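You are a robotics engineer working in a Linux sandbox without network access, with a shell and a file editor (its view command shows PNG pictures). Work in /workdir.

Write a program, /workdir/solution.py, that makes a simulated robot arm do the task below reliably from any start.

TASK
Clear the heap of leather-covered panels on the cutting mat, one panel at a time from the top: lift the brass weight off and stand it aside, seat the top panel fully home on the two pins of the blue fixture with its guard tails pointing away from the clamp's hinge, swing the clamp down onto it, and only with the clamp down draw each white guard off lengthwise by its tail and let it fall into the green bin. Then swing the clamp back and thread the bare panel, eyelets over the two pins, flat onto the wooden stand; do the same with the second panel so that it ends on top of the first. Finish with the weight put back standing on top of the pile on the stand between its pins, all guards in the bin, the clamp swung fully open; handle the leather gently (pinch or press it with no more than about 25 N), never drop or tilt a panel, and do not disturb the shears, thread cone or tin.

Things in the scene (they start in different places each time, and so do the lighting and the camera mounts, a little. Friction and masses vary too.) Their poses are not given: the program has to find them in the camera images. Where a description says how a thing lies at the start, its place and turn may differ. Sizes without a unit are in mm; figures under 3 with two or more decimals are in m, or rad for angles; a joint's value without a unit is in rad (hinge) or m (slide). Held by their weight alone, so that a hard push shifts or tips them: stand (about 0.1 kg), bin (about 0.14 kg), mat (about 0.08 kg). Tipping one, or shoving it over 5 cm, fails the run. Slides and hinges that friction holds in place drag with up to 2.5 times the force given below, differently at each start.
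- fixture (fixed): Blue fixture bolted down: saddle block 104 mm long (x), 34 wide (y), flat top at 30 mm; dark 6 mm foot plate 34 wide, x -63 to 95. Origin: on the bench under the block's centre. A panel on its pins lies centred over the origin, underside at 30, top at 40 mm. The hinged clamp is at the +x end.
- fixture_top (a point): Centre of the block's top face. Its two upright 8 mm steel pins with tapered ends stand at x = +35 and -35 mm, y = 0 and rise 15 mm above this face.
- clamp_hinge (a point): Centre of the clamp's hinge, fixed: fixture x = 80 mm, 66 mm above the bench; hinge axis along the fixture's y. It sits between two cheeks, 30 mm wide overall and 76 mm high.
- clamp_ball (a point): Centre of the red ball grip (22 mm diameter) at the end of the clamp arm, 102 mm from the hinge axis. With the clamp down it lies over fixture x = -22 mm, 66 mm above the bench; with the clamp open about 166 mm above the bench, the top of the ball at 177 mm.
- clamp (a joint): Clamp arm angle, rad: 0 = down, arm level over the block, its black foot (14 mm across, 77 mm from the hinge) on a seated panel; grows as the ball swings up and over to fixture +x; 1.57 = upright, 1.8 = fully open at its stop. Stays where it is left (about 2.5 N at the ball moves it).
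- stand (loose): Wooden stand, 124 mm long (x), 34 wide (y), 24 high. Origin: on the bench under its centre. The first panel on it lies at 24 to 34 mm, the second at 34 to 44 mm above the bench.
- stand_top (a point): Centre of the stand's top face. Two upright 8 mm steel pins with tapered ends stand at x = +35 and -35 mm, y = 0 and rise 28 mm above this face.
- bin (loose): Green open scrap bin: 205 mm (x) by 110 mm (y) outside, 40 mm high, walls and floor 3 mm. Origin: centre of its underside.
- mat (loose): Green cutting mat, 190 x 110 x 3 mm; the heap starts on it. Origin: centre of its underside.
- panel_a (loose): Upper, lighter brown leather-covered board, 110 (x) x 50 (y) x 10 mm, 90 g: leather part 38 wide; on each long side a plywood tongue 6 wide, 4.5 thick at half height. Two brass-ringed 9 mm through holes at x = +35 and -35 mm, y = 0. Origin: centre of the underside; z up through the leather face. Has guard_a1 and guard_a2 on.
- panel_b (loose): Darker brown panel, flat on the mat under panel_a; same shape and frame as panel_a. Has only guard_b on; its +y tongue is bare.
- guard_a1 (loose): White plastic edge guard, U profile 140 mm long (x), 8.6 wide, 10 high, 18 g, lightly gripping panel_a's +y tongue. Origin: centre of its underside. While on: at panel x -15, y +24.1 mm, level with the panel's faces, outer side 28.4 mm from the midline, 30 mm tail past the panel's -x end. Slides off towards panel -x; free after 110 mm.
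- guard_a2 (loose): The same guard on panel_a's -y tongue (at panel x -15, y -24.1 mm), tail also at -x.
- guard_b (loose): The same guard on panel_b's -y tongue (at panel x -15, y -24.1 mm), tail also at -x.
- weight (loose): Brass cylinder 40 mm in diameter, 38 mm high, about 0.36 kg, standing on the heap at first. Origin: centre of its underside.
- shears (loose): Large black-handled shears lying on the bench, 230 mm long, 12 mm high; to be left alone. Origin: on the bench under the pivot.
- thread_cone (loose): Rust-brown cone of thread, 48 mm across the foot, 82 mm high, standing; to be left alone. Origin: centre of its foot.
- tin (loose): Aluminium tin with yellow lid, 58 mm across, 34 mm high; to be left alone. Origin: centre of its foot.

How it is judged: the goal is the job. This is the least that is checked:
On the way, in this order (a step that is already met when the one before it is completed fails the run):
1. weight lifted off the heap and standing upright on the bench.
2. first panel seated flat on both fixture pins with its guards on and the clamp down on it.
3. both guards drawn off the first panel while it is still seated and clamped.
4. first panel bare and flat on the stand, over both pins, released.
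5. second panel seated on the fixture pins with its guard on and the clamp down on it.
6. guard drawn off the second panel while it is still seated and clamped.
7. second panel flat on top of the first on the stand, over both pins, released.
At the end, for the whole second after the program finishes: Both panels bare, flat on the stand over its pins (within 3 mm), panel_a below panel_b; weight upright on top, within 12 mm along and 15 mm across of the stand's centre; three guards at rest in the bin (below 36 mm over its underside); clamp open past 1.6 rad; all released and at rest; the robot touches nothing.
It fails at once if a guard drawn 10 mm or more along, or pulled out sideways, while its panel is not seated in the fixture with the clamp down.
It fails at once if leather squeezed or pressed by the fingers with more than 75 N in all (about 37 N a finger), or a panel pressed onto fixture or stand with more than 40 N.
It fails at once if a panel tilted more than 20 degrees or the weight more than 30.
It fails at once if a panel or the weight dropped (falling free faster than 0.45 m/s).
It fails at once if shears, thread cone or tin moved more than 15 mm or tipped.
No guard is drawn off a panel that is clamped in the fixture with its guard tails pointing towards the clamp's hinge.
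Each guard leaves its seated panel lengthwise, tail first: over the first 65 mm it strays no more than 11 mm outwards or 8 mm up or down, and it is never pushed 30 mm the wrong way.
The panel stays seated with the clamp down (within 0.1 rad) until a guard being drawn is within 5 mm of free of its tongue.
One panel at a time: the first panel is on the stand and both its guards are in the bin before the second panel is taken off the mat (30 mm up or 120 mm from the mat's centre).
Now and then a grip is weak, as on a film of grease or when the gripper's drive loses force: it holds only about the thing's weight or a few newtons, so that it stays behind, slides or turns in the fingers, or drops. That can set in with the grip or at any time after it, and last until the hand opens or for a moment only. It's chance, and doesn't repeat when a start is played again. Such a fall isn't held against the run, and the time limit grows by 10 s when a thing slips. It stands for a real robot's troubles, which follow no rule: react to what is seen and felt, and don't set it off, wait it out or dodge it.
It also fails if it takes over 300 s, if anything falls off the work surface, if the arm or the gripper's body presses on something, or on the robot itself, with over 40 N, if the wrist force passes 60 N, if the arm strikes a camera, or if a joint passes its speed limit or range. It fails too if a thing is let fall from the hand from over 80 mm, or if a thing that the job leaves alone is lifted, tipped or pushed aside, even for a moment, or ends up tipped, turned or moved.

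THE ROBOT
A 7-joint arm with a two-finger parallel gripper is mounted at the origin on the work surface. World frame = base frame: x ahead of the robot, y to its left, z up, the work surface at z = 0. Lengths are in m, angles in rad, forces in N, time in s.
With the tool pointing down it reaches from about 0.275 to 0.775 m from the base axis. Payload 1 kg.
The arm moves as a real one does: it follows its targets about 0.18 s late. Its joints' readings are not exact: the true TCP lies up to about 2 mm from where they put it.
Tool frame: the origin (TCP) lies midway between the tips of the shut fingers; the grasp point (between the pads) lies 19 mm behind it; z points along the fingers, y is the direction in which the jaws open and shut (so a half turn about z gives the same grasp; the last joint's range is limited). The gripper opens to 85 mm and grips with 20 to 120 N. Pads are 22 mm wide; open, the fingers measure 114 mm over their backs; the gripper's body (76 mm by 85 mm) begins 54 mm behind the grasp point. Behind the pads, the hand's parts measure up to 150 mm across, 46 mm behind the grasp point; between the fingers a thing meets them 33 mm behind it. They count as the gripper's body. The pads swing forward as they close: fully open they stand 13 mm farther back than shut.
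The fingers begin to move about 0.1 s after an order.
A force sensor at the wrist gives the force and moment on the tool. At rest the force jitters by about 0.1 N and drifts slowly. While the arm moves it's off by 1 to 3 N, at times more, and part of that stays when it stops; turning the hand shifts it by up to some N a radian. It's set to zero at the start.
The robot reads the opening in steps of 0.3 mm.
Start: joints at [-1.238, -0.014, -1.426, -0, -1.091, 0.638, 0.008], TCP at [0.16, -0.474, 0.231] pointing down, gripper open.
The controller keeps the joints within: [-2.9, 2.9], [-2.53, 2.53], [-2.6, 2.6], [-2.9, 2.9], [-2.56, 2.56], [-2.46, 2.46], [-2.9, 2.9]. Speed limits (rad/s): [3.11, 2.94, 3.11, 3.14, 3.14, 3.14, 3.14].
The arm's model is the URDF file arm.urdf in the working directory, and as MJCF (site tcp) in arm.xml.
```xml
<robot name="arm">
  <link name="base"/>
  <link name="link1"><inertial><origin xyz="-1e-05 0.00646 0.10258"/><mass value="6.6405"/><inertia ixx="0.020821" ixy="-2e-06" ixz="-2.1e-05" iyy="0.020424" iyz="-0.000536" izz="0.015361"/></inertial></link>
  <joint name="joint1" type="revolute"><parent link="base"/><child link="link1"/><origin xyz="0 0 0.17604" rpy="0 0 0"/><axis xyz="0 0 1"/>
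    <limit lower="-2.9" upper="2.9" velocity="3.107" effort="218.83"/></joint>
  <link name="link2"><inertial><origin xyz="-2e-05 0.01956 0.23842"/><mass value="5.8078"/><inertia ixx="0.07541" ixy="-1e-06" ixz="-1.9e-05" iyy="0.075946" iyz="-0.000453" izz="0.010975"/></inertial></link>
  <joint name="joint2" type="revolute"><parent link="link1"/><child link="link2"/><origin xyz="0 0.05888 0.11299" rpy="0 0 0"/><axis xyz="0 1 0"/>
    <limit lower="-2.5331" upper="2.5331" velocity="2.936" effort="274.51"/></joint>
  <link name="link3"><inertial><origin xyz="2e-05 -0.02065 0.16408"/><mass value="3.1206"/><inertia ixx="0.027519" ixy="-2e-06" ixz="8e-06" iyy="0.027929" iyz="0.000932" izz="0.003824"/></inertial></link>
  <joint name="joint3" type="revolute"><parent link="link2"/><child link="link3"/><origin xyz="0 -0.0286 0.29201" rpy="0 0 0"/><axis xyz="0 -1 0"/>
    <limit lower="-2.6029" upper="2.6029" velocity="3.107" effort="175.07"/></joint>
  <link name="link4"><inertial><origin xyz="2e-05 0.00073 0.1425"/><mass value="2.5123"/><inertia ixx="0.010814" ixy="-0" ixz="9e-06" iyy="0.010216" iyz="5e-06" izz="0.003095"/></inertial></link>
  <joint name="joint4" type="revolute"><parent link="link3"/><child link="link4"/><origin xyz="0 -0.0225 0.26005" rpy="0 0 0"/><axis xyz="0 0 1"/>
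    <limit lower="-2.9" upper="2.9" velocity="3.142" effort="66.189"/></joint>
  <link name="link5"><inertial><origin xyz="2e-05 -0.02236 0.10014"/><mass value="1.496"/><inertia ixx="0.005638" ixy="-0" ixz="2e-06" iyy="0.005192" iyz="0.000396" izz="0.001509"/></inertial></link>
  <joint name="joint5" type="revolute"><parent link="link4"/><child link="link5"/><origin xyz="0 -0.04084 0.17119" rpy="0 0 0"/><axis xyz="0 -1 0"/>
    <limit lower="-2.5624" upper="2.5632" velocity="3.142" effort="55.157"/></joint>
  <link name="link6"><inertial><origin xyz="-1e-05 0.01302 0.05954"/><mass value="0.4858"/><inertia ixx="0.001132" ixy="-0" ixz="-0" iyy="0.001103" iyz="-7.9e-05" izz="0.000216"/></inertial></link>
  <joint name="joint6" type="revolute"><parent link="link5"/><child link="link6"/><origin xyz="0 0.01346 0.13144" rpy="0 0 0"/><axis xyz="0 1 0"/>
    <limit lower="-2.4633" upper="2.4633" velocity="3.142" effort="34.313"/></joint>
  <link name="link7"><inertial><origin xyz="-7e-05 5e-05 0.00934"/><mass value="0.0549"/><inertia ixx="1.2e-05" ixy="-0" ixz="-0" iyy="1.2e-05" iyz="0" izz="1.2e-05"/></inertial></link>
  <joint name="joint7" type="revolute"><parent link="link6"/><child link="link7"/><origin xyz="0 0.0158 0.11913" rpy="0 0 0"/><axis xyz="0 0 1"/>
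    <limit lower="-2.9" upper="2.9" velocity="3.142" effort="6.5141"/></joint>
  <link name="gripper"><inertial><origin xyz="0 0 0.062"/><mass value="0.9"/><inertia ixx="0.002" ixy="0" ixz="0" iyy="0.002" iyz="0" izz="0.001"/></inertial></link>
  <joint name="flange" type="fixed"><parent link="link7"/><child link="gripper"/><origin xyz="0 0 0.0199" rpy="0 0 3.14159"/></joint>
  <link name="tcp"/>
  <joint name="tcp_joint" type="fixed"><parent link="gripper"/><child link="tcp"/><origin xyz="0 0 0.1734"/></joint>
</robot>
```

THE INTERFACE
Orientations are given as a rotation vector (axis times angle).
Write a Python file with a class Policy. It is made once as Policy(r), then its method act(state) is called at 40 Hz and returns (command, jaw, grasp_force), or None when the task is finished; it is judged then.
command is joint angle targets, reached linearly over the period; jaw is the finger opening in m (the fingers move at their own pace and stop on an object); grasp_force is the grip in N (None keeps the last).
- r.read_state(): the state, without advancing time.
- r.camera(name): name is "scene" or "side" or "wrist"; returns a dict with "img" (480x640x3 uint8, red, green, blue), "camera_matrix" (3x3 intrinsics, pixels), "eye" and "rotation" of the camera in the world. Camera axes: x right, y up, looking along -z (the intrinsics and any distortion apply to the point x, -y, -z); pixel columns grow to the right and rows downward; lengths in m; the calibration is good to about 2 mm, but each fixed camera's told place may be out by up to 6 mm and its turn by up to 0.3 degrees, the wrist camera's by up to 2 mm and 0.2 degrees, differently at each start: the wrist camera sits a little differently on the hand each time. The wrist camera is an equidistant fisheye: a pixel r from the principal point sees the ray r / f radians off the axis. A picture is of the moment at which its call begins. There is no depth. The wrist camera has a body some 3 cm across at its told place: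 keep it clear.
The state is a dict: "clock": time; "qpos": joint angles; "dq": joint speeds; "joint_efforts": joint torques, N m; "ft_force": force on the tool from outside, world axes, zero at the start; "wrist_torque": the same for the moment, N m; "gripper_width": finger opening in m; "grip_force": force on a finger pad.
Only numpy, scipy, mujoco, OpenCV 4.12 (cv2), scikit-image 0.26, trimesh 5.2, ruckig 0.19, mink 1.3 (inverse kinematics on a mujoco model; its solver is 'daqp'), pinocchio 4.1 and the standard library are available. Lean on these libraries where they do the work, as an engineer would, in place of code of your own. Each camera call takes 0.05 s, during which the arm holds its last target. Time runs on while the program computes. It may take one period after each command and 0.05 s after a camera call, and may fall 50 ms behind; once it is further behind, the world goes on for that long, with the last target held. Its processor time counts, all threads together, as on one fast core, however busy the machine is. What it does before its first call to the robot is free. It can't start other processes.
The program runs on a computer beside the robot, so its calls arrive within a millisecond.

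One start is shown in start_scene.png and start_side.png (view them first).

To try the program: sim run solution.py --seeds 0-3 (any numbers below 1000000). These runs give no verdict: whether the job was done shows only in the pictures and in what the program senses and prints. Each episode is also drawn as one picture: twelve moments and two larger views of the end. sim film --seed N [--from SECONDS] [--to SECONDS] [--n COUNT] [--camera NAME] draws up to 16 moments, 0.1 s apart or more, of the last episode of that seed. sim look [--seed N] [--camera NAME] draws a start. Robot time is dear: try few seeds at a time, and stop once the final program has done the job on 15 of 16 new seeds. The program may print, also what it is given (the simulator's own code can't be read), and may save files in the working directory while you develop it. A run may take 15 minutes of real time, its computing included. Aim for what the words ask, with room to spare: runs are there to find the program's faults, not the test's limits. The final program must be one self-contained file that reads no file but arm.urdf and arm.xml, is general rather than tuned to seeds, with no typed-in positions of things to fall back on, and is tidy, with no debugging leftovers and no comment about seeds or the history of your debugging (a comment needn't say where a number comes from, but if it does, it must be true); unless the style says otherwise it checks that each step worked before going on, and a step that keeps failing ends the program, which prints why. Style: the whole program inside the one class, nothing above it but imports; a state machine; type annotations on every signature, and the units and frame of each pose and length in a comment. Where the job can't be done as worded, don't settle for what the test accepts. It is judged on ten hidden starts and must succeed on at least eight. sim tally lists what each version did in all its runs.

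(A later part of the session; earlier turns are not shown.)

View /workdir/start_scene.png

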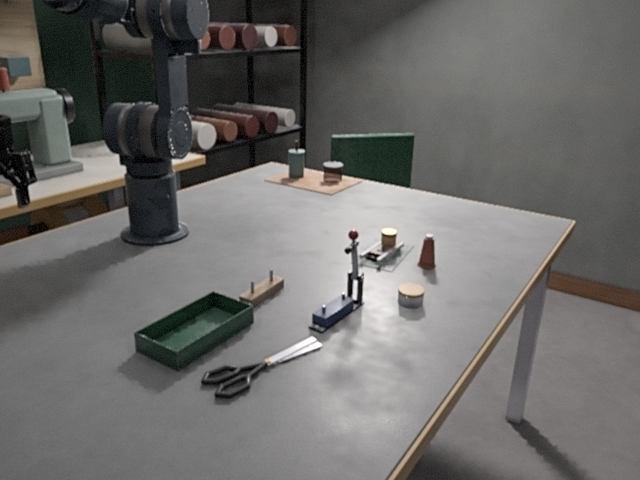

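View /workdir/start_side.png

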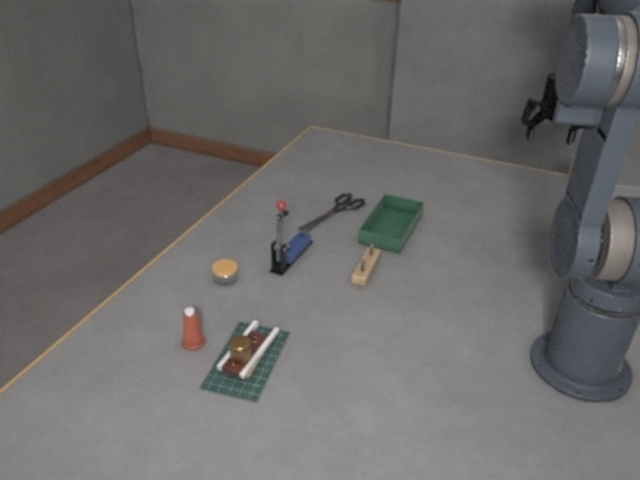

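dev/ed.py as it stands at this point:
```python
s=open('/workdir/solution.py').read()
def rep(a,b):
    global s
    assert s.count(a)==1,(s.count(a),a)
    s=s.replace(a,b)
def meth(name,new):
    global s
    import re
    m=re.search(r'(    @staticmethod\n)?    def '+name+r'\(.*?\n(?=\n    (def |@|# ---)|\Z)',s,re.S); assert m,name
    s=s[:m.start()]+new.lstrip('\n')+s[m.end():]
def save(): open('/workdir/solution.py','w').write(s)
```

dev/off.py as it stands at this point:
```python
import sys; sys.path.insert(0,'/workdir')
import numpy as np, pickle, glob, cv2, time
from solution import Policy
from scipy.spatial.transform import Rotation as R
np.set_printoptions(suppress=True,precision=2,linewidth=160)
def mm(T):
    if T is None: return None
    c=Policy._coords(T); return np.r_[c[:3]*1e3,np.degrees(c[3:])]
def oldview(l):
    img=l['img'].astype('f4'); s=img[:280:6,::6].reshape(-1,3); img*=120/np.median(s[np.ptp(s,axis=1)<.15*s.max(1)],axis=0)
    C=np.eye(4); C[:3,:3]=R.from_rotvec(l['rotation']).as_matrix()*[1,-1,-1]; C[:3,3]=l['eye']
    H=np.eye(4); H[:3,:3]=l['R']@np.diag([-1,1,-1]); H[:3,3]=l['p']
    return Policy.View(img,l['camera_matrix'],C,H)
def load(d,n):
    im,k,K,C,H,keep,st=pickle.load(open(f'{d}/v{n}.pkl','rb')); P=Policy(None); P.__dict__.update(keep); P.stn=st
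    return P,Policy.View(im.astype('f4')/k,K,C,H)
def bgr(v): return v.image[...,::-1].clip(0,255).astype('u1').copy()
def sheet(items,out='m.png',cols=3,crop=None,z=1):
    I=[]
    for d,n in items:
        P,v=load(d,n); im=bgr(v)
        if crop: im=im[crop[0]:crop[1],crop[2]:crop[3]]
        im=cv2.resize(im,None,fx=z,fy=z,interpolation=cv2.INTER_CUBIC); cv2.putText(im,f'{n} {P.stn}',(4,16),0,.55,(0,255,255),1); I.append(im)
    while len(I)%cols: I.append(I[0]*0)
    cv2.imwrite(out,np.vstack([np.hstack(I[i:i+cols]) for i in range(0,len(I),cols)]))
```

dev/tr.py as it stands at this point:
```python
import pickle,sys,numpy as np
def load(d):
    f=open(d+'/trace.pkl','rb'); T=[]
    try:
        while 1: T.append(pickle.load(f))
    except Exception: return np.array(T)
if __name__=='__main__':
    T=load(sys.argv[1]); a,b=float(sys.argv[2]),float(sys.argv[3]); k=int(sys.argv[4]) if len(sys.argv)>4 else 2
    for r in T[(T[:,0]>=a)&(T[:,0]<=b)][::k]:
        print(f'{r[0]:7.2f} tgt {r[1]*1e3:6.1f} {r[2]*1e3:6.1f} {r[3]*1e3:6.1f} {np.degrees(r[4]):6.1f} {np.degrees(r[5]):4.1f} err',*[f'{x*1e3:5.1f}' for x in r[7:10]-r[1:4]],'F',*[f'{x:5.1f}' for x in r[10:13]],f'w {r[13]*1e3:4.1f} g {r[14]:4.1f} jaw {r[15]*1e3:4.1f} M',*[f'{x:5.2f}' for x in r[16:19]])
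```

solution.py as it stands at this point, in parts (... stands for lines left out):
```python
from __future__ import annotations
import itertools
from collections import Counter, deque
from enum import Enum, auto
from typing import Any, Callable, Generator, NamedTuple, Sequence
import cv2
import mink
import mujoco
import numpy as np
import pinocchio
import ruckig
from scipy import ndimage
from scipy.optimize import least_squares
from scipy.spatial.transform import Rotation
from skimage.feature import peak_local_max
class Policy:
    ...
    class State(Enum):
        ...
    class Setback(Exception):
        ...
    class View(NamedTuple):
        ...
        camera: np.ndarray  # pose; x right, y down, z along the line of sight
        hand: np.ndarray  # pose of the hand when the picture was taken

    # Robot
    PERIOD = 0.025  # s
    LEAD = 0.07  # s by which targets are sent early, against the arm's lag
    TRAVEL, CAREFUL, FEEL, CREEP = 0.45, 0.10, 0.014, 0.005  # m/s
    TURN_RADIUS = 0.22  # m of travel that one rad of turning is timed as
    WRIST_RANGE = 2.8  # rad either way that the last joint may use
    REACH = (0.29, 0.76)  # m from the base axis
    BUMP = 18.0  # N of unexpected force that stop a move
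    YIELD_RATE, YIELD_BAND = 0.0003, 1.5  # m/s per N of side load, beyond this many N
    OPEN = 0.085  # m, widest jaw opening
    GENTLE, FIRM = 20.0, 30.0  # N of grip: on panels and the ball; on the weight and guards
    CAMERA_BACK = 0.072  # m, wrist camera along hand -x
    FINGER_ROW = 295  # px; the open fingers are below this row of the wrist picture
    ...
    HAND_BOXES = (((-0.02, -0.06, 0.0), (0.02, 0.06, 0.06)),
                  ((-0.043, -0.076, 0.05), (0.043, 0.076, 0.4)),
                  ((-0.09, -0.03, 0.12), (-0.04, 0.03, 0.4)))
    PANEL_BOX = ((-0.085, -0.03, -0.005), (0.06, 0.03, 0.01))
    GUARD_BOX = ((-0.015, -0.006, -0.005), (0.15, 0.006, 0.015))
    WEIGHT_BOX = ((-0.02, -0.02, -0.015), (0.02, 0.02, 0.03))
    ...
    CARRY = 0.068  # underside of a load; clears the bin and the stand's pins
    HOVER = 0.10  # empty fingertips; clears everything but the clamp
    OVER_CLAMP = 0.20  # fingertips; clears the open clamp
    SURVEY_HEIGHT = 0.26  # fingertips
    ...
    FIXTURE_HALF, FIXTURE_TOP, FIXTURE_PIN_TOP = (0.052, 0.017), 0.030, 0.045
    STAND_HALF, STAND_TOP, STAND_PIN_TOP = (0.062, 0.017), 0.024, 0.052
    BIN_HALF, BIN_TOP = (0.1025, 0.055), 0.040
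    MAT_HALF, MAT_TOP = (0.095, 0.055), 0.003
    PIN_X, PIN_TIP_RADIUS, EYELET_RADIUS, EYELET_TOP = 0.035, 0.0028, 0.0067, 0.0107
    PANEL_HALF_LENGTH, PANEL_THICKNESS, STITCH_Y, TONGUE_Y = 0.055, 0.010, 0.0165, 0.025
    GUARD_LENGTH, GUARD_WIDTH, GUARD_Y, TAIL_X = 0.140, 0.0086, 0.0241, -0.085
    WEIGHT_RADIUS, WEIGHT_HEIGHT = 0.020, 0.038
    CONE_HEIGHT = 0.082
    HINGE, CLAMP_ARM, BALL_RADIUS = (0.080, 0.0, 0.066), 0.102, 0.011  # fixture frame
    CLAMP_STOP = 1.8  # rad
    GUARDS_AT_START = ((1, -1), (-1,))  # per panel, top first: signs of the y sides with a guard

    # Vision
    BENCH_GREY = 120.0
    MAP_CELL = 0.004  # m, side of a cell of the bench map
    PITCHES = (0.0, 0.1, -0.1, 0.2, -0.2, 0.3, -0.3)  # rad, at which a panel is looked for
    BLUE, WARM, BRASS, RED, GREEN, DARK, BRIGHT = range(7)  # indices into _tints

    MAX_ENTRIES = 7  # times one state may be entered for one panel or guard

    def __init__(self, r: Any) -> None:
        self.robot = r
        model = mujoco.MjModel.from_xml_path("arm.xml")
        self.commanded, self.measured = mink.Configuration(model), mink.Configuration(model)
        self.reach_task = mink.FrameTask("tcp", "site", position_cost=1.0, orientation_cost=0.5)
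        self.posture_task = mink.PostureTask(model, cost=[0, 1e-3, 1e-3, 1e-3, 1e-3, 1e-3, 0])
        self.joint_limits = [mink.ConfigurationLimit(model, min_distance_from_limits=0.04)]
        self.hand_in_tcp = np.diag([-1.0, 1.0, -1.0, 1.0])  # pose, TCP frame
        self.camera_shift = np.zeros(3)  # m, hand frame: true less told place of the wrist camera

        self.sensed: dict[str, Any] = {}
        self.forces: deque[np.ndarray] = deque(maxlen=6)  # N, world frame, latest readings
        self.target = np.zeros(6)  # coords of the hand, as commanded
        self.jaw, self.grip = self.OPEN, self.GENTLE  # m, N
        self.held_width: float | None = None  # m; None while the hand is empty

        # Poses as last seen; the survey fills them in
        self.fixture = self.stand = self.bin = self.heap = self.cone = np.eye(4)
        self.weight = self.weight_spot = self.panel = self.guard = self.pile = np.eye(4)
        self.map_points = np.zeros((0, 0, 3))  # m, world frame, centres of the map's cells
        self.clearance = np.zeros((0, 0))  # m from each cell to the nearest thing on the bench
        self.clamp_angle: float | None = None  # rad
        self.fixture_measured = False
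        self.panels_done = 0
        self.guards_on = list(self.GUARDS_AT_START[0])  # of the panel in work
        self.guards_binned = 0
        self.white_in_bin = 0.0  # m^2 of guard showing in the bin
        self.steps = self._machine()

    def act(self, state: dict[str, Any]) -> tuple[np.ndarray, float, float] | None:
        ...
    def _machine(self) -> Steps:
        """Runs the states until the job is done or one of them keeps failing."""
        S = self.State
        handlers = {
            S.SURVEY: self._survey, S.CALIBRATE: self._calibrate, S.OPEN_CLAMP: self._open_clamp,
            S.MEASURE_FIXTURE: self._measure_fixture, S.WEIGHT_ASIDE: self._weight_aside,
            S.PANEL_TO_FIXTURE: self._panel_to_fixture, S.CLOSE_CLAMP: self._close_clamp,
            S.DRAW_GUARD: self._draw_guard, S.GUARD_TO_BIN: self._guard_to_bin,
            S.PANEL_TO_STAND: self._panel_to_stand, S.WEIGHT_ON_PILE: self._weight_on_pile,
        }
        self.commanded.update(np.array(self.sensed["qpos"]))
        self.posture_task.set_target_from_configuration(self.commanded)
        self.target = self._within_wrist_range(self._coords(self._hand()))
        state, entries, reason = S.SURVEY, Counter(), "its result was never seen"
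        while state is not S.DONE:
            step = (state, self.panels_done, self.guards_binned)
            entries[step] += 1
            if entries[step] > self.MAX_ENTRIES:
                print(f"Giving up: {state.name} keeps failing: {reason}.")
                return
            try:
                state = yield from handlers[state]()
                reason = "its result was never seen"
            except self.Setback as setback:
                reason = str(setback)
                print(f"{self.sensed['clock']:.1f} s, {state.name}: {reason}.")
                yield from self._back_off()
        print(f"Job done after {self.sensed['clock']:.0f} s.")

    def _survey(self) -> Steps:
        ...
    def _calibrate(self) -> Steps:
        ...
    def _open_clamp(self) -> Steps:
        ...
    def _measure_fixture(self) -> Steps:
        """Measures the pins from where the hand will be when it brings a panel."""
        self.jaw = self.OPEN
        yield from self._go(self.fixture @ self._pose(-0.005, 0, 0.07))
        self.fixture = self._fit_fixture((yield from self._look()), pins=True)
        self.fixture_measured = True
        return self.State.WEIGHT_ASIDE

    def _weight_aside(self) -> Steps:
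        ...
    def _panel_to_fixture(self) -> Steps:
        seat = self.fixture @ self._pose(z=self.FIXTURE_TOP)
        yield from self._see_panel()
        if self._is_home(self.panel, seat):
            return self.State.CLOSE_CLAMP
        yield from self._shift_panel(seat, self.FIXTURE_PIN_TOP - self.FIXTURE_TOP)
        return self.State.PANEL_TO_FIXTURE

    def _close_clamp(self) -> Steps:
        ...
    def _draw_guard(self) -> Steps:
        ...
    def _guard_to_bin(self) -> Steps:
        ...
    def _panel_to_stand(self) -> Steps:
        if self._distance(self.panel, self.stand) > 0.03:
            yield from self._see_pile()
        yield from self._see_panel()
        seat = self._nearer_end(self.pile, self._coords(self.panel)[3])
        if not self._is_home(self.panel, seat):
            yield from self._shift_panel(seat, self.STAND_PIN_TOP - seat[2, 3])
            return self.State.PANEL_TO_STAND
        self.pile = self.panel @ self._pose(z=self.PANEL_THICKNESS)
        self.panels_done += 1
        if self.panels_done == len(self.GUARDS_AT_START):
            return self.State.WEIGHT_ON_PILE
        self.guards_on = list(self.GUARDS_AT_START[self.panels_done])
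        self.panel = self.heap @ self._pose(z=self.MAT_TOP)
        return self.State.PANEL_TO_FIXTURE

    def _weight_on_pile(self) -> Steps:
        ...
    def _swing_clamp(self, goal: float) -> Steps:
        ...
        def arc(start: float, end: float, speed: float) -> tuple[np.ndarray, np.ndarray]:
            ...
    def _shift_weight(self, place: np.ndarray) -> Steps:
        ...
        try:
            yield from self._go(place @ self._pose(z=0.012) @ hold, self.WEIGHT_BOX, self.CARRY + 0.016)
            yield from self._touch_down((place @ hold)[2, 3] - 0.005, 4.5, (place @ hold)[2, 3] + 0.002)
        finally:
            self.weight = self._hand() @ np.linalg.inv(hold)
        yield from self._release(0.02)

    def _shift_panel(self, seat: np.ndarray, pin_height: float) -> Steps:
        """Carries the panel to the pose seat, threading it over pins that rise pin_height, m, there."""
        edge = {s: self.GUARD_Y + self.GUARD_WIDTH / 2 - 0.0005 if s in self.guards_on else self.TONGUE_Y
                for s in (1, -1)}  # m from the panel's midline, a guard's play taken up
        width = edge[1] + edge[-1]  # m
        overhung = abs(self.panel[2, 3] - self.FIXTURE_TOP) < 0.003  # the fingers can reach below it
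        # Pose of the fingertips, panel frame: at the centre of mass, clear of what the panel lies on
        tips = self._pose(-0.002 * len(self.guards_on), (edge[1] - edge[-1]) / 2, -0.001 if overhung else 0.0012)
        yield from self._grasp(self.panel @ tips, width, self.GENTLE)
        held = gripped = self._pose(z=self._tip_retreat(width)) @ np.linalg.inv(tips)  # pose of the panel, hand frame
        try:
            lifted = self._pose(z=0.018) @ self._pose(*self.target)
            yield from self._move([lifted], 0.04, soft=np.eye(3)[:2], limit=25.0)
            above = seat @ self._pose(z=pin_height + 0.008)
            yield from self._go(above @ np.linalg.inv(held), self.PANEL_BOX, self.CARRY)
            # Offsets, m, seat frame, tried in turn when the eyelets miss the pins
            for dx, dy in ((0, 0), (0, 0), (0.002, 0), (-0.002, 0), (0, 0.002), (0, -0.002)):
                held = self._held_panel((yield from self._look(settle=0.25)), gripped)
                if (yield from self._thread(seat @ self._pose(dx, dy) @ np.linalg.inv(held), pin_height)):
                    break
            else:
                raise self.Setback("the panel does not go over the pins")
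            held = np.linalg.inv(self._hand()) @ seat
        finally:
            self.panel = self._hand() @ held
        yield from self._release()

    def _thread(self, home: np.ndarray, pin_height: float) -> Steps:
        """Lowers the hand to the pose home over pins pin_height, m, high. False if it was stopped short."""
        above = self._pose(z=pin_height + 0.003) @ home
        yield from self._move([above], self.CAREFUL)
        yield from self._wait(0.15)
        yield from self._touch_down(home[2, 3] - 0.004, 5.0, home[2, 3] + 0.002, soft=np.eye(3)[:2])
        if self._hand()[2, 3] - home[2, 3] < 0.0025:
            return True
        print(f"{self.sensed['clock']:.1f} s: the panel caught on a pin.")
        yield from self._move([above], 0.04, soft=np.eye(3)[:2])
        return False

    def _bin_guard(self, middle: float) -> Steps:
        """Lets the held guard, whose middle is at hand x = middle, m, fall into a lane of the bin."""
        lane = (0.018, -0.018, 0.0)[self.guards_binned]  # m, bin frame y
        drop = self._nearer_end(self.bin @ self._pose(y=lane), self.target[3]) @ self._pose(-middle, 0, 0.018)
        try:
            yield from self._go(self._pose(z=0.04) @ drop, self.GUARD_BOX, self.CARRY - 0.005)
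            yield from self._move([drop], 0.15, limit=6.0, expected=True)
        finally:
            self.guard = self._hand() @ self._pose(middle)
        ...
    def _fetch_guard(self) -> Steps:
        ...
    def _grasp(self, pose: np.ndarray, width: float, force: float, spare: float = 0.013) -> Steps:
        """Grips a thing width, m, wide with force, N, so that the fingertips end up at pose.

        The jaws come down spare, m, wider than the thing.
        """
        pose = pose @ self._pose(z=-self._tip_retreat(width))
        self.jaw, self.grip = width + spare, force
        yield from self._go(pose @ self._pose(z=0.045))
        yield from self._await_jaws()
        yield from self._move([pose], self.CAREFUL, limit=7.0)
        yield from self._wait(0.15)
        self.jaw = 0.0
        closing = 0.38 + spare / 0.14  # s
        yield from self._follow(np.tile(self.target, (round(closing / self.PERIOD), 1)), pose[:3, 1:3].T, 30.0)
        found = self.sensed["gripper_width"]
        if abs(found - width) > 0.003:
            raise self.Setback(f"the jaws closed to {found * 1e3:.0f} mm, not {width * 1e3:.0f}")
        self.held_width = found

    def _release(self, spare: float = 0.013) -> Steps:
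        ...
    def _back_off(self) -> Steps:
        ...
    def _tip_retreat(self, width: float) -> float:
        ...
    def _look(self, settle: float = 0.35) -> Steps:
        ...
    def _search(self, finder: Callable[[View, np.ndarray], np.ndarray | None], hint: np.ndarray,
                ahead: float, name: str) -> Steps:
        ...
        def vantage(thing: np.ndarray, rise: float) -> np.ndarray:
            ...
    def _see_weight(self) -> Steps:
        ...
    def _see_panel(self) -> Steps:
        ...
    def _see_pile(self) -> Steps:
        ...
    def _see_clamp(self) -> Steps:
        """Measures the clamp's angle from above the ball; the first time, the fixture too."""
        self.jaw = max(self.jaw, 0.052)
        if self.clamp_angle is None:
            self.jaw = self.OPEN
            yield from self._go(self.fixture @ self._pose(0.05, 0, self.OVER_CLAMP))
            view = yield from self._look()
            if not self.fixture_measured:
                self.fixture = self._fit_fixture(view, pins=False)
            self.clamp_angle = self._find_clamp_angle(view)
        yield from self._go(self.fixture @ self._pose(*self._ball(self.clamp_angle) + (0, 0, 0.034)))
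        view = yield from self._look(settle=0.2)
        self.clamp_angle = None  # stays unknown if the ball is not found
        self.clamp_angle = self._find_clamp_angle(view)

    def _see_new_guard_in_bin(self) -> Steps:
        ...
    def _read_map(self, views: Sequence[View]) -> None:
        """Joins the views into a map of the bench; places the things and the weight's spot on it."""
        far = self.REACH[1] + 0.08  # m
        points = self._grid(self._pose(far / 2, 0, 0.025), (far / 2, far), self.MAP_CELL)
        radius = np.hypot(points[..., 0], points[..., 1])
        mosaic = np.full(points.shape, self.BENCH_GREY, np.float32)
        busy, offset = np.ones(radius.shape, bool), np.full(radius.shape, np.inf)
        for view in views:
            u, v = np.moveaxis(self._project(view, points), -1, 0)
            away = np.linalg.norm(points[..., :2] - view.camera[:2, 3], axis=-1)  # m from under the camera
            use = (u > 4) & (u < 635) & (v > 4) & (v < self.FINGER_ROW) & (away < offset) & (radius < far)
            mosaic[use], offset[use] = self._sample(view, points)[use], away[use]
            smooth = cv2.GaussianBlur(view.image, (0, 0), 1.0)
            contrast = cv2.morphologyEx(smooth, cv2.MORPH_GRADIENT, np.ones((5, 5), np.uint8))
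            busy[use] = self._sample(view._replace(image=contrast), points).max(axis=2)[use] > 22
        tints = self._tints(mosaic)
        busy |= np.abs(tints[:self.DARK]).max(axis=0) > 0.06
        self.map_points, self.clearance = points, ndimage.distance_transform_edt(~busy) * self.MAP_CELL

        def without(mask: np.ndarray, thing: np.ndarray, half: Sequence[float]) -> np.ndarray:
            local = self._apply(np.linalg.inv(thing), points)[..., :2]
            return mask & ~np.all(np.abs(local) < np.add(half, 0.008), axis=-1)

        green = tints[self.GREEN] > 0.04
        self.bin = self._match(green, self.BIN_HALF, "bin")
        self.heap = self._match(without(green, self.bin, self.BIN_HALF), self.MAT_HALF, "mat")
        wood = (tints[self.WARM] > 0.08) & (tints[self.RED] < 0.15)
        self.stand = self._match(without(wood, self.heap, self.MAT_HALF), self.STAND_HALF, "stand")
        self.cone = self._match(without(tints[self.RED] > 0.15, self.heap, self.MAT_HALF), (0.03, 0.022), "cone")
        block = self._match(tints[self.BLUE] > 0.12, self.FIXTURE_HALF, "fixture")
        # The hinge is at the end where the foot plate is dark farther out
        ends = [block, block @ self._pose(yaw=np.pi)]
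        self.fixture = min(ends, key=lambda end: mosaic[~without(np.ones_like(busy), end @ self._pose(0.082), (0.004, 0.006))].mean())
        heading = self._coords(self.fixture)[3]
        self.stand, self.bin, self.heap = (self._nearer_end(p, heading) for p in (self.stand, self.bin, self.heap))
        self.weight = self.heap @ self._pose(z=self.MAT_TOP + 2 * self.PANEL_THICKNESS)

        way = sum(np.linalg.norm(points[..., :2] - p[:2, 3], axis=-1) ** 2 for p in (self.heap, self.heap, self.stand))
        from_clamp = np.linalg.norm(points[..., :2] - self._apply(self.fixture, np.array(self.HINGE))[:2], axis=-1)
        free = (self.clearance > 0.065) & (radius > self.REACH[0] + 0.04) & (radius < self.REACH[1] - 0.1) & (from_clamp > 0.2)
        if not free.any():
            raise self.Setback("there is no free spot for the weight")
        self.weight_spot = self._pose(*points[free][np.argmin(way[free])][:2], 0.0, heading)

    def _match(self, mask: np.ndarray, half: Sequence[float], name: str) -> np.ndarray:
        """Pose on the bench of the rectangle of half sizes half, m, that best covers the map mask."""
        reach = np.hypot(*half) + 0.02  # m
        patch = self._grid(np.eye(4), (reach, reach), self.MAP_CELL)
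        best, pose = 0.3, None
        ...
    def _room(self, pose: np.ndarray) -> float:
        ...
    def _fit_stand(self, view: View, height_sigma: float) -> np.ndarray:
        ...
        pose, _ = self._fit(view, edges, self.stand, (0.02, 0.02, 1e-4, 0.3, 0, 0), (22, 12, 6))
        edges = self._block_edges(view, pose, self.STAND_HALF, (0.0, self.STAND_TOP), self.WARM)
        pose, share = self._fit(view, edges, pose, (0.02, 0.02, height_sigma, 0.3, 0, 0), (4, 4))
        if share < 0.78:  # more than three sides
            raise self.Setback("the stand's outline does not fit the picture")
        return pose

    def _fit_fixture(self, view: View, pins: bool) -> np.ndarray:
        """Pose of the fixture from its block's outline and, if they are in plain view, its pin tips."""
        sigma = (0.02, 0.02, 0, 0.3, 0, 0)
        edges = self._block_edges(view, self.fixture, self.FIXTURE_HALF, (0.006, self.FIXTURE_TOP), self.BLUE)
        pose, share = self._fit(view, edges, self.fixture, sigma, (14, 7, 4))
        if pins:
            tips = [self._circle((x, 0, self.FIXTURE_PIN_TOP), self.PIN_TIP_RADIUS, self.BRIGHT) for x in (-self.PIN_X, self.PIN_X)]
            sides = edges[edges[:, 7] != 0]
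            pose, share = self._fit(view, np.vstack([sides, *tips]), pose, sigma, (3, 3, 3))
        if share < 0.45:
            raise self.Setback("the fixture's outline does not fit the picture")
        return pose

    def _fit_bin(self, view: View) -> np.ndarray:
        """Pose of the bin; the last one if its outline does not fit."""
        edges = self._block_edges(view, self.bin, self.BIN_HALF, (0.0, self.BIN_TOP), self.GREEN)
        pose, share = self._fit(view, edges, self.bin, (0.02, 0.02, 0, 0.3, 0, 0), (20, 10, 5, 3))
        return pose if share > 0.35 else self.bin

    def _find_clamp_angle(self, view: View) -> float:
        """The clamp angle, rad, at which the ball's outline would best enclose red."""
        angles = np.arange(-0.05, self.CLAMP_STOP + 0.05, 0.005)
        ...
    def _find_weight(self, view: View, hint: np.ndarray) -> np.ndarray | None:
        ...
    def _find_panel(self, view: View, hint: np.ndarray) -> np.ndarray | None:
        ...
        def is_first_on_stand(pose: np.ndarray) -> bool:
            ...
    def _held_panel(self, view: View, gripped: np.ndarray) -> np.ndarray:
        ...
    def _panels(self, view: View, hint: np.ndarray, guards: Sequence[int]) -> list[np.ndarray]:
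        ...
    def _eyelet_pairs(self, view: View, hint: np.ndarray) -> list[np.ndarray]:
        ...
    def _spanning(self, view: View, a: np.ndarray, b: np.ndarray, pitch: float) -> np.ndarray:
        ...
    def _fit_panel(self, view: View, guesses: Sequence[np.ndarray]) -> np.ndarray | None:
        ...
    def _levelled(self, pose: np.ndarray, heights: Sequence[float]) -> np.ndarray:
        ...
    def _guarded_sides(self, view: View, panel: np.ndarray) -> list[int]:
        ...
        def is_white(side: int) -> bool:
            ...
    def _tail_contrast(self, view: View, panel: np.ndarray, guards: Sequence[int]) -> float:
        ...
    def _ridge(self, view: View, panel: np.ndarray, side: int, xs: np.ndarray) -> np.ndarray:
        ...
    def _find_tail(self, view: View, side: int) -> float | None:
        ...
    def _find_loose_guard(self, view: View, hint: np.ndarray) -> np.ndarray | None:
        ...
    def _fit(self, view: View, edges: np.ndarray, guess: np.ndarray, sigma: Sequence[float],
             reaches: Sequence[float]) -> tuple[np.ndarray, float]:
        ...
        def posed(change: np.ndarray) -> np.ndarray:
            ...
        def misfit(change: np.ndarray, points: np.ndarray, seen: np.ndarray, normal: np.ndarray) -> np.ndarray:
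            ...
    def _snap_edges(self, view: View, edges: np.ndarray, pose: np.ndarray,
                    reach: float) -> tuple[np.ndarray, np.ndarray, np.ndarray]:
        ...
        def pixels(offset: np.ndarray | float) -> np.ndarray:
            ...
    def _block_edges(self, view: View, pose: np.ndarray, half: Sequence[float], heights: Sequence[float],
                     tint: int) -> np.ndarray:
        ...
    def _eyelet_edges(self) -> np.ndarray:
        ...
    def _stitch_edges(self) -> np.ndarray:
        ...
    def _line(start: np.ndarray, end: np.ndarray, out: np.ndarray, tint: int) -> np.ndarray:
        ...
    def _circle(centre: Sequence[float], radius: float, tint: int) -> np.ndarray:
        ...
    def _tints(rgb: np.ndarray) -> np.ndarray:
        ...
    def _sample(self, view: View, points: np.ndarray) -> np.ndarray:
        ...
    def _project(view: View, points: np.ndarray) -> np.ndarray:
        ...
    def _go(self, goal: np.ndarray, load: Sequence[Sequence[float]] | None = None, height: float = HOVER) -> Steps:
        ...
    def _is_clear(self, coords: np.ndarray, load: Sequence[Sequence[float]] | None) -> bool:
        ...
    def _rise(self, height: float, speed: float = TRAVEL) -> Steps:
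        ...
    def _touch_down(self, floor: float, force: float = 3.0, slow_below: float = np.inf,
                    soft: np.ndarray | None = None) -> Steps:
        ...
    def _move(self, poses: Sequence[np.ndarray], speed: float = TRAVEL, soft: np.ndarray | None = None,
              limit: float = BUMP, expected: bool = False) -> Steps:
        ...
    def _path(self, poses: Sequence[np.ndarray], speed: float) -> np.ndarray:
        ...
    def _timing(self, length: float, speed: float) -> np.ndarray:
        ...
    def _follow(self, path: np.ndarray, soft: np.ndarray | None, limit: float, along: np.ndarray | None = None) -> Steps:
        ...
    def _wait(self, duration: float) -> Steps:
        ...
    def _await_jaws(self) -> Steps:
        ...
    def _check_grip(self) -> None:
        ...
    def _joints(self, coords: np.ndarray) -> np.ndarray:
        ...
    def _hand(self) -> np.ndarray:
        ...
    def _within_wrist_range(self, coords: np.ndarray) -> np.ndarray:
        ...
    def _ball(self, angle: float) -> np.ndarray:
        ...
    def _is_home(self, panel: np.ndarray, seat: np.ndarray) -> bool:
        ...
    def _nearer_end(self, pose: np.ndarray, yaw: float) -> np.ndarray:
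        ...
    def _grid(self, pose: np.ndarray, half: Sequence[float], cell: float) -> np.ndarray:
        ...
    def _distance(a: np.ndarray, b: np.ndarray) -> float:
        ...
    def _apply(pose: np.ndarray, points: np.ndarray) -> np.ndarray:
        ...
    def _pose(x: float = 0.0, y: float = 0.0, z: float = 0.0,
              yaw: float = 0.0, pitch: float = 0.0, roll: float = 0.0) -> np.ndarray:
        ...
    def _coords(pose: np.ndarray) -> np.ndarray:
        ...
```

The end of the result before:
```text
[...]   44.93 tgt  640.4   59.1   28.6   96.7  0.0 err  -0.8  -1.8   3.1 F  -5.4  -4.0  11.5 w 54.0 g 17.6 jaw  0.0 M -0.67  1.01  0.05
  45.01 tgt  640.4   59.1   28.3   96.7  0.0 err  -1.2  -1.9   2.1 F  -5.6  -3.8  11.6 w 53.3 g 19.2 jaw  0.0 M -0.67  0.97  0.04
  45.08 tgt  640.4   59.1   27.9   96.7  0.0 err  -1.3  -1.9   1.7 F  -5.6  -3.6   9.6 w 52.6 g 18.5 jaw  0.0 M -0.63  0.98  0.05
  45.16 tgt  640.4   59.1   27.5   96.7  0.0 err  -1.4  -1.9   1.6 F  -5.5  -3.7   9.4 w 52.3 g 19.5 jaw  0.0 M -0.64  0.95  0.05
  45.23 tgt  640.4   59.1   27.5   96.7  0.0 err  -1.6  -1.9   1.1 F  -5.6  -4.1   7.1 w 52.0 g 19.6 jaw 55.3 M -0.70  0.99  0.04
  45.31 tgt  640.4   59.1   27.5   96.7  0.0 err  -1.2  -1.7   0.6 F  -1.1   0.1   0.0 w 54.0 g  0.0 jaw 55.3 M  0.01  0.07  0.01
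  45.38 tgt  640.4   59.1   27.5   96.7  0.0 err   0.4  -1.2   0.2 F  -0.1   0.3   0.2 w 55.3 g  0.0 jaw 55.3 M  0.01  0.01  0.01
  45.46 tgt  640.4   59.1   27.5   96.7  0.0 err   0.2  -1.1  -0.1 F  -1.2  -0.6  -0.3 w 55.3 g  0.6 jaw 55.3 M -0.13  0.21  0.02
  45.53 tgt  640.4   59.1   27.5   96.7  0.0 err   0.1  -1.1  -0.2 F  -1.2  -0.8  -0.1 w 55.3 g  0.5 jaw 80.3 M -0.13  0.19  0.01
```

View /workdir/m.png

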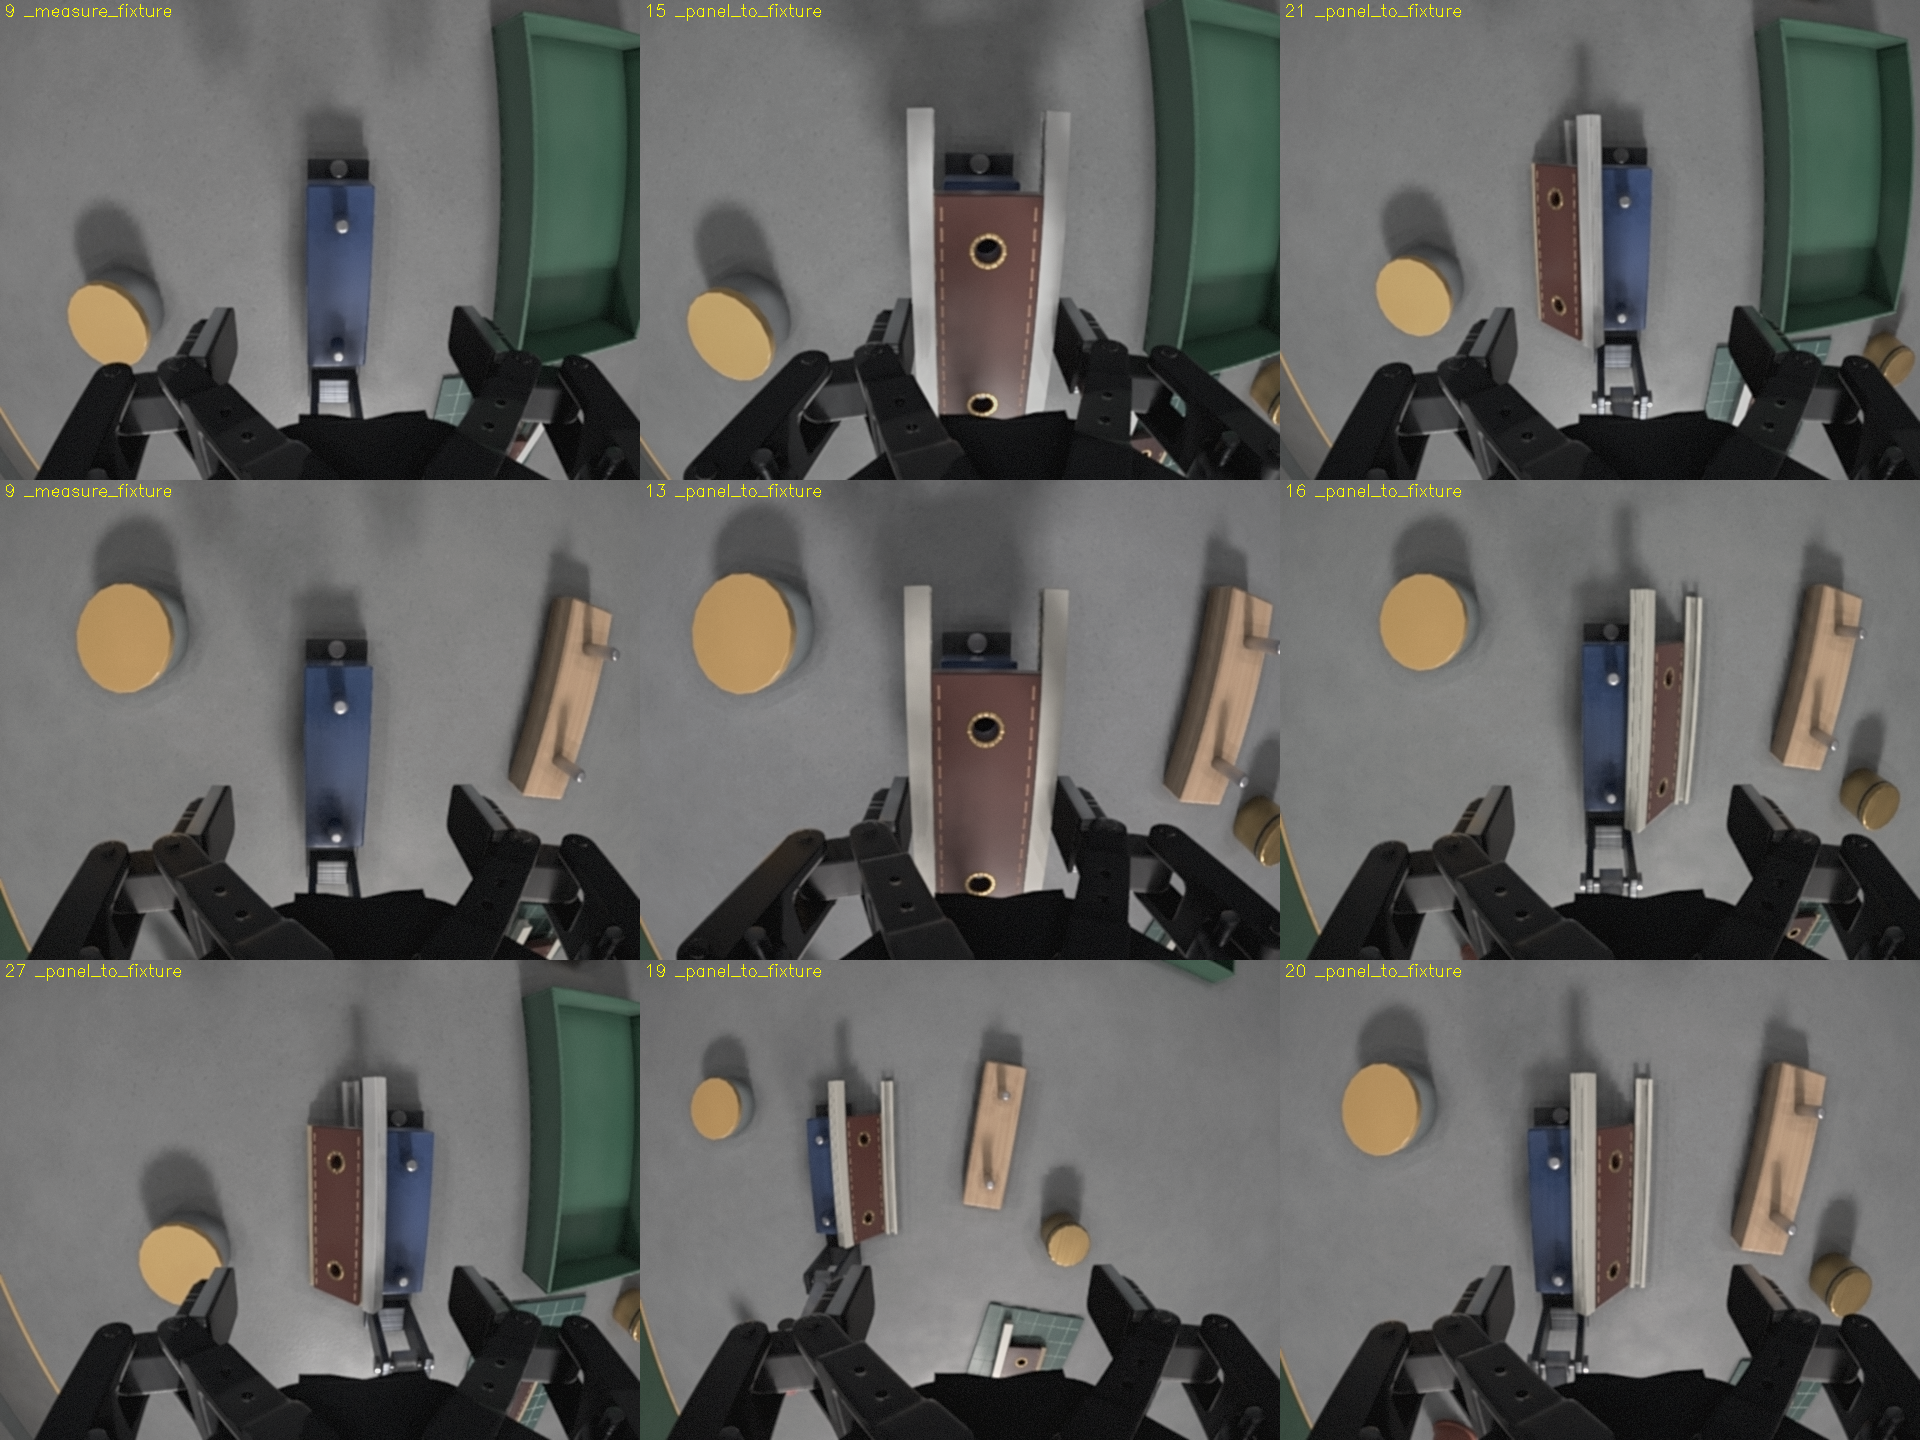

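```bash
cd /workdir/dev; python - <<'E'
from ed import *
meth('_fit_fixture','''
    def _fit_fixture(self, view: View, pins: bool) -> np.ndarray:
        """Pose of the fixture from its block's outline, or from its long sides and its pin tips."""
        sigma = (0.02, 0.02, 0, 0.3, 0, 0)
        edges = self._block_edges(view, self.fixture, self.FIXTURE_HALF, (0.006, self.FIXTURE_TOP), self.BLUE)
        if pins:
            tips = np.vstack([self._circle((x, 0, self.FIXTURE_PIN_TOP), self.PIN_TIP_RADIUS, self.BRIGHT)
                              for x in (-self.PIN_X, self.PIN_X)])
            edges = np.vstack([edges[edges[:, 7] != 0], tips])
            fits = [self._fit(view, edges, self.fixture @ self._pose(x), sigma, (4, 3, 3)) for x in (0, -0.003, 0.003)]
            pose, share = max(fits, key=lambda fit: fit[1])
        else:
            pose, share = self._fit(view, edges, self.fixture, sigma, (14, 7, 4))
        if share < (0.8 if pins else 0.5):
            raise self.Setback("the fixture's outline does not fit the picture")
        return pose
''')
meth('_shift_panel','''
    def _shift_panel(self, seat: np.ndarray, pin_height: float) -> Steps:
        """Carries the panel to the pose seat, threading it over pins that rise pin_height, m, there."""
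        edge = {s: self.GUARD_Y + self.GUARD_WIDTH / 2 - 0.0005 if s in self.guards_on else self.TONGUE_Y
                for s in (1, -1)}  # m from the panel's midline, a guard's play taken up
        width = edge[1] + edge[-1]  # m
        overhung = abs(self.panel[2, 3] - self.FIXTURE_TOP) < 0.003  # the fingers can reach below it
        # Pose of the fingertips, panel frame: at the centre of mass, clear of what the panel lies on
        tips = self._pose(-0.002 * len(self.guards_on), (edge[1] - edge[-1]) / 2, -0.001 if overhung else 0.0012)
        yield from self._grasp(self.panel @ tips, width, self.GENTLE)
        held = gripped = self._pose(z=self._tip_retreat(width)) @ np.linalg.inv(tips)  # pose of the panel, hand frame
        try:
            lifted = self._pose(z=0.018) @ self._pose(*self.target)
            yield from self._move([lifted], 0.04, soft=np.eye(3)[:2], limit=25.0)
            above = seat @ self._pose(z=pin_height + 0.01)
            yield from self._go(above @ np.linalg.inv(held), self.PANEL_BOX, self.CARRY)
            # Offsets, m, seat frame, tried in turn when the eyelets miss the pins
            for dx, dy in ((0, 0), (0, 0), (-0.0025, 0), (0.0025, 0)):
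                held = self._held_panel((yield from self._look(settle=0.25)), gripped)
                if abs(self._coords(held)[4]) > self.MAX_PITCH_IN_HAND:
                    raise self.Setback("the panel has turned in the fingers")
                if (yield from self._thread(seat @ self._pose(dx, dy) @ np.linalg.inv(held), pin_height)):
                    break
            else:
                raise self.Setback("the panel does not go over the pins")
        except self.Setback:
            self.panel = self._hand() @ held
            if self.held_width is not None:
                yield from self._park_panel(held)
            raise
        self.panel = seat
        yield from self._release()

    def _park_panel(self, held: np.ndarray) -> Steps:
        """Lowers the panel, at the pose held in the hand frame, onto a free part of the bench."""
        spot = self._free_spot([self.panel], 0.085, [self.weight])
        try:
            yield from self._go(spot @ self._pose(z=0.025) @ np.linalg.inv(held), self.PANEL_BOX, self.CARRY + 0.01)
            yield from self._touch_down(-0.01, 4.0, 0.004)
        finally:
            self.panel = self._hand() @ held
        yield from self._release()
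''')
meth('_thread','''
    def _thread(self, home: np.ndarray, pin_height: float) -> Steps:
        """Lowers the hand to the pose home over pins pin_height, m, high. False if it was stopped short."""
        yield from self._move([self._pose(z=pin_height + 0.003) @ home], 0.05)
        yield from self._wait(0.15)
        yield from self._touch_down(home[2, 3] - 0.004, 4.5, home[2, 3] + 0.002, soft=np.eye(3)[:2])
        if self._hand()[2, 3] - home[2, 3] < 0.0025:
            return True
        print(f"{self.sensed['clock']:.1f} s: the panel caught on a pin.")
        # Well clear, as friction in the joints takes up the first few mm of a retreat
        yield from self._move([self._pose(z=pin_height + 0.015) @ home], 0.05, soft=np.eye(3)[:2])
        return False
''')
rep("""    MAX_ENTRIES =""","""    MAX_PITCH_IN_HAND = 0.14  # rad that are made up for by leaning the hand; more and the panel is taken anew
    MAX_ENTRIES =""")
rep("""        way = sum(np.linalg.norm(points[..., :2] - p[:2, 3], axis=-1) ** 2 for p in (self.heap, self.heap, self.stand))
        from_clamp = np.linalg.norm(points[..., :2] - self._apply(self.fixture, np.array(self.HINGE))[:2], axis=-1)
        free = (self.clearance > 0.065) & (radius > self.REACH[0] + 0.04) & (radius < self.REACH[1] - 0.1) & (from_clamp > 0.2)
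        if not free.any():
            raise self.Setback("there is no free spot for the weight")
        self.weight_spot = self._pose(*points[free][np.argmin(way[free])][:2], 0.0, heading)
""","""        self.weight_spot = self._free_spot([self.heap, self.heap, self.stand], 0.065, [])

    def _free_spot(self, near: Sequence[np.ndarray], room: float, taken: Sequence[np.ndarray]) -> np.ndarray:
        \"\"\"Pose on the bench close to the poses near, with room, m, all round, also to the poses taken.\"\"\"
        def distance(pose: np.ndarray) -> np.ndarray:
            return np.linalg.norm(self.map_points[..., :2] - pose[:2, 3], axis=-1)

        radius = distance(np.eye(4))  # m from the base axis
        free = (self.clearance > room) & (radius > self.REACH[0] + 0.04) & (radius < self.REACH[1] - 0.1)
        free &= distance(self.fixture @ self._pose(*self.HINGE)) > 0.2
        for pose in taken:
            free &= distance(pose) > room + 0.03
        if not free.any():
            raise self.Setback("there is no free spot on the bench")
        way = sum(distance(pose) ** 2 for pose in near)
        return self._pose(*self.map_points[free][np.argmin(way[free]), :2], 0.0, self._coords(self.fixture)[3])
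""")
rep("""        if self._is_home(self.panel, seat):
            return self.State.CLOSE_CLAMP
        yield from self._shift_panel(seat,""","""        if self._is_home(self.panel, seat):
            return self.State.CLOSE_CLAMP
        yield from self._shift_panel(seat,""")
rep("""            try:
                state = yield from handlers[state]()
""","""            self.wary = entries[step] > 1 or state is S.GUARD_TO_BIN
            try:
                state = yield from handlers[state]()
""")
rep("""        self.held_width: float""","""        self.wary = False  # whether what is grasped next may have strayed, or lie against something
        self.held_width: float""")
rep("yield from self._move([pose], self.CAREFUL, limit=7.0)","yield from self._move([pose], 0.02 if self.wary else self.CAREFUL, limit=6.0)")
rep("TURN_RADIUS = 0.22","TURN_RADIUS = 0.26")
save()
E
cd ..; cat > dev/t7.py <<'E'
from off import *
from tr import load as lt
import re
for d in sorted(glob.glob('data/r*')):
    L=open(d+'/log.txt').read(); ns=re.findall(r'v(\d+) _fit_fixture',L)
    if len(ns)<2: continue
    P,v=load(d,ns[1]); f=P._fit; sh=[]
    def g(*a):
        r=f(*a); sh.append(round(r[1],2)); return r
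    P._fit=g; T=lt(d); s=np.abs(np.diff(T[:,19])/np.diff(T[:,0]))
    print(d,mm(P.fixture)[[0,1,3]],mm(P._fit_fixture(v,True))[[0,1,3]],sh,'q7 speed',s.max().round(2),T[s.argmax(),0],'q7 max',T[:,19].max())
E
python dev/t7.py; cat data/r222131662_15622/log.txt | cut -c1-100 | head -90
```

```text
data/r221118667_9927 [640.97  56.5   96.94] [640.99  57.39  96.72] [0.97, 0.62, 0.97] q7 speed 2.74 7.3917 q7 max 2.3434128306907036
data/r221118752_9928 [657.09 -39.31  83.82] [657.18 -38.98  84.18] [0.95, 0.59, 0.95] q7 speed 2.79 7.3917 q7 max 2.1447200167280753
data/r222131339_15618 [601.42 113.42  80.67] [601.62 114.08  80.6 ] [0.98, 0.67, 0.98] q7 speed 3.07 7.4833 q7 max 2.4526945682690062
data/r222131341_15615 [588.29   9.18  80.93] [588.68   8.94  80.85] [1.0, 0.68, 0.7] q7 speed 2.94 7.425 q7 max 2.3654522460226994
data/r222131341_15620 [640.83  56.4   96.98] [641.01  57.15  96.73] [1.0, 0.68, 0.98] q7 speed 2.74 7.4833 q7 max 2.3434149668688
data/r222131662_15622 [645.     1.97  82.91] [645.23   1.64  82.53] [0.94, 0.62, 0.6] q7 speed 2.77 7.3583 q7 max 2.2619846362552307
   0.0 == _survey
   5.3 fixture[644.    0.    0.   84.2  -0.    0. ] stand[ 500.  -252.     0.    84.2   -0.     0. ]
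   5.3 == _calibrate
   8.9   v4 _fit_stand [ 501.1 -249.4    2.1   83.5   -0.     0. ]
  11.7   v5 _fit_stand [ 501.4 -252.1    1.9   83.4   -0.     0. ]
  14.1 shift [ 1.34  0.29 -2.02] tip 1.57
  14.1 == _open_clamp
  16.0   v6 _fit_fixture [645.    2.    0.   82.9  -0.    0. ]
  16.0   v6 _find_clamp_angle 1.6099999999999992
  16.8   v7 _find_clamp_angle 1.6099999999999992
  18.6   grasp 20.4 23.5 [-1.7 -1.8  4.4]
  20.8 == _open_clamp
  21.2   v8 _find_clamp_angle 1.799999999999999
  21.2 == _measure_fixture
  23.0   v9 _fit_fixture [645.2   1.6   0.   82.5  -0.    0. ]
  23.0 == _weight_aside
  25.9   v10 _find_weight [578.3 316.2  23.   84.2  -0.    0. ]
  26.9   v11 _find_weight [578.7 316.8  23.   84.2  -0.    0. ]
  29.2   grasp 38.8 31.0 [-2.9 -0.1 11.9]
  33.7 == _weight_aside
  35.0   v12 _find_weight [431.9 187.9   0.   84.2  -0.    0. ]
  35.0 == _panel_to_fixture
  36.2   v13 _find_panel [574.  299.1  13.   82.8  -0.    0. ]
  37.1   v14 _find_panel [574.1 299.3  13.   82.9  -0.    0. ]
  39.1   grasp 55.3 22.2 [-2.3  0.3  8.4]
  42.2   v15 _held_panel [ 3.9  0.1  3.1 -0.1  0.   0. ]
  44.6   thread True [-0. -0. -0.  0.  0. -0.] [-1.4  0.2  5.4]
  45.3 == _panel_to_fixture
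  46.2   v16 _find_panel [645.3   2.   30.   82.6  -0.    0. ]
  46.2 == _close_clamp
  47.8   v17 _find_clamp_angle 1.8
  49.7   grasp 20.4 23.2 [-9.1 -1.   9.1]
  53.6 == _close_clamp
  54.0   v18 _find_clamp_angle 0.014999999999999972
  54.0 == _draw_guard
  54.9   v19 _find_tail -0.08599999999999991
  57.1   grasp 7.6 33.0 [-0.7  0.4  2.1]
  58.7 == _guard_to_bin
  62.7   v20 _fit_bin [488.7  19.8   0.   90.6  -0.    0. ]
  62.7 white 1.13
  62.7 == _draw_guard
  64.0   v21 _find_tail -0.08499999999999991
  66.2   grasp 8.2 13.6 [-0.4  0.2  0.1]
  66.7 == _back_off
  68.0 == _draw_guard
  69.2   v22 _find_tail -0.08499999999999991
  71.4   grasp 7.6 33.1 [0.1 1.  2.1]
  73.0 == _guard_to_bin
  77.5   v23 _fit_bin [488.6  19.7   0.   90.7  -0.    0. ]
  77.5 white 2.3
  77.5 == _draw_guard
  78.8 == _open_clamp
  79.6   v25 _find_clamp_angle 0.019999999999999962
  81.4   grasp 20.4 23.2 [-3.4  0.4  6.5]
  85.5 == _open_clamp
  86.1   v26 _find_clamp_angle 1.8
  86.1 == _panel_to_stand
  88.0   v27 _fit_stand [ 501.3 -250.9    0.2   83.4   -0.     0. ]
  89.7   v28 _find_panel [645.3   1.8  30.   82.2  -0.    0. ]
  91.6   grasp 49.4 21.1 [-2.1  0.1  6.5]
  94.1   v29 _held_panel [-0.3  0.1  4.2 -0.1  0.   0. ]
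  97.5   thread True [-0.2 -0.  -0.6 -0.   0.  -0. ] [-1.6  1.2  5.9]
  98.3 == _panel_to_stand
  99.2   v30 _find_panel [ 501.3 -250.7   24.2   83.5   -0.     0. ]
  99.2 == _panel_to_fixture
 101.5   v31 _find_panel [574.9 288.9   3.   85.   -0.    0. ]
 102.3   v32 _find_panel [574.9 288.9   3.   84.9  -0.    0. ]
 104.3   grasp 52.3 21.5 [-1.3 -0.8  8.4]
 107.4   v33 _held_panel [ 1.9  1.7  2.5 -0.1  0.   0. ]
 109.8   thread True [ 0. -0. -0. -0. -0. -0.] [-1.6  0.3  4.9]
 110.6 == _panel_to_fixture
 111.5   v34 _find_panel [645.3   2.   30.   82.6  -0.    0. ]
 111.5 == _close_clamp
 113.1   v35 _find_clamp_angle 1.8
 114.9   grasp 20.4 23.2 [-8.7 -1.2  8.8]
 119.0 == _close_clamp
 119.5   v36 _find_clamp_angle 0.014999999999999972
 119.5 == _draw_guard
 120.4   v37 _find_tail -0.08499999999999991
 122.5   grasp 7.6 33.1 [-0.2  0.2  2. ]
 124.1 == _guard_to_bin
 128.6   v38 _fit_bin [487.7  19.8   0.   90.6  -0.    0. ]
 128.6 white 3.67
 128.6 == _draw_guard
 130.0 == _open_clamp
 130.7   v40 _find_clamp_angle 0.019999999999999962
 132.6   grasp 20.4 23.2 [-3.9 -0.8  7. ]
 136.7 == _open_clamp
 137.2   v41 _find_clamp_angle 1.8
 137.2 == _panel_to_stand
```

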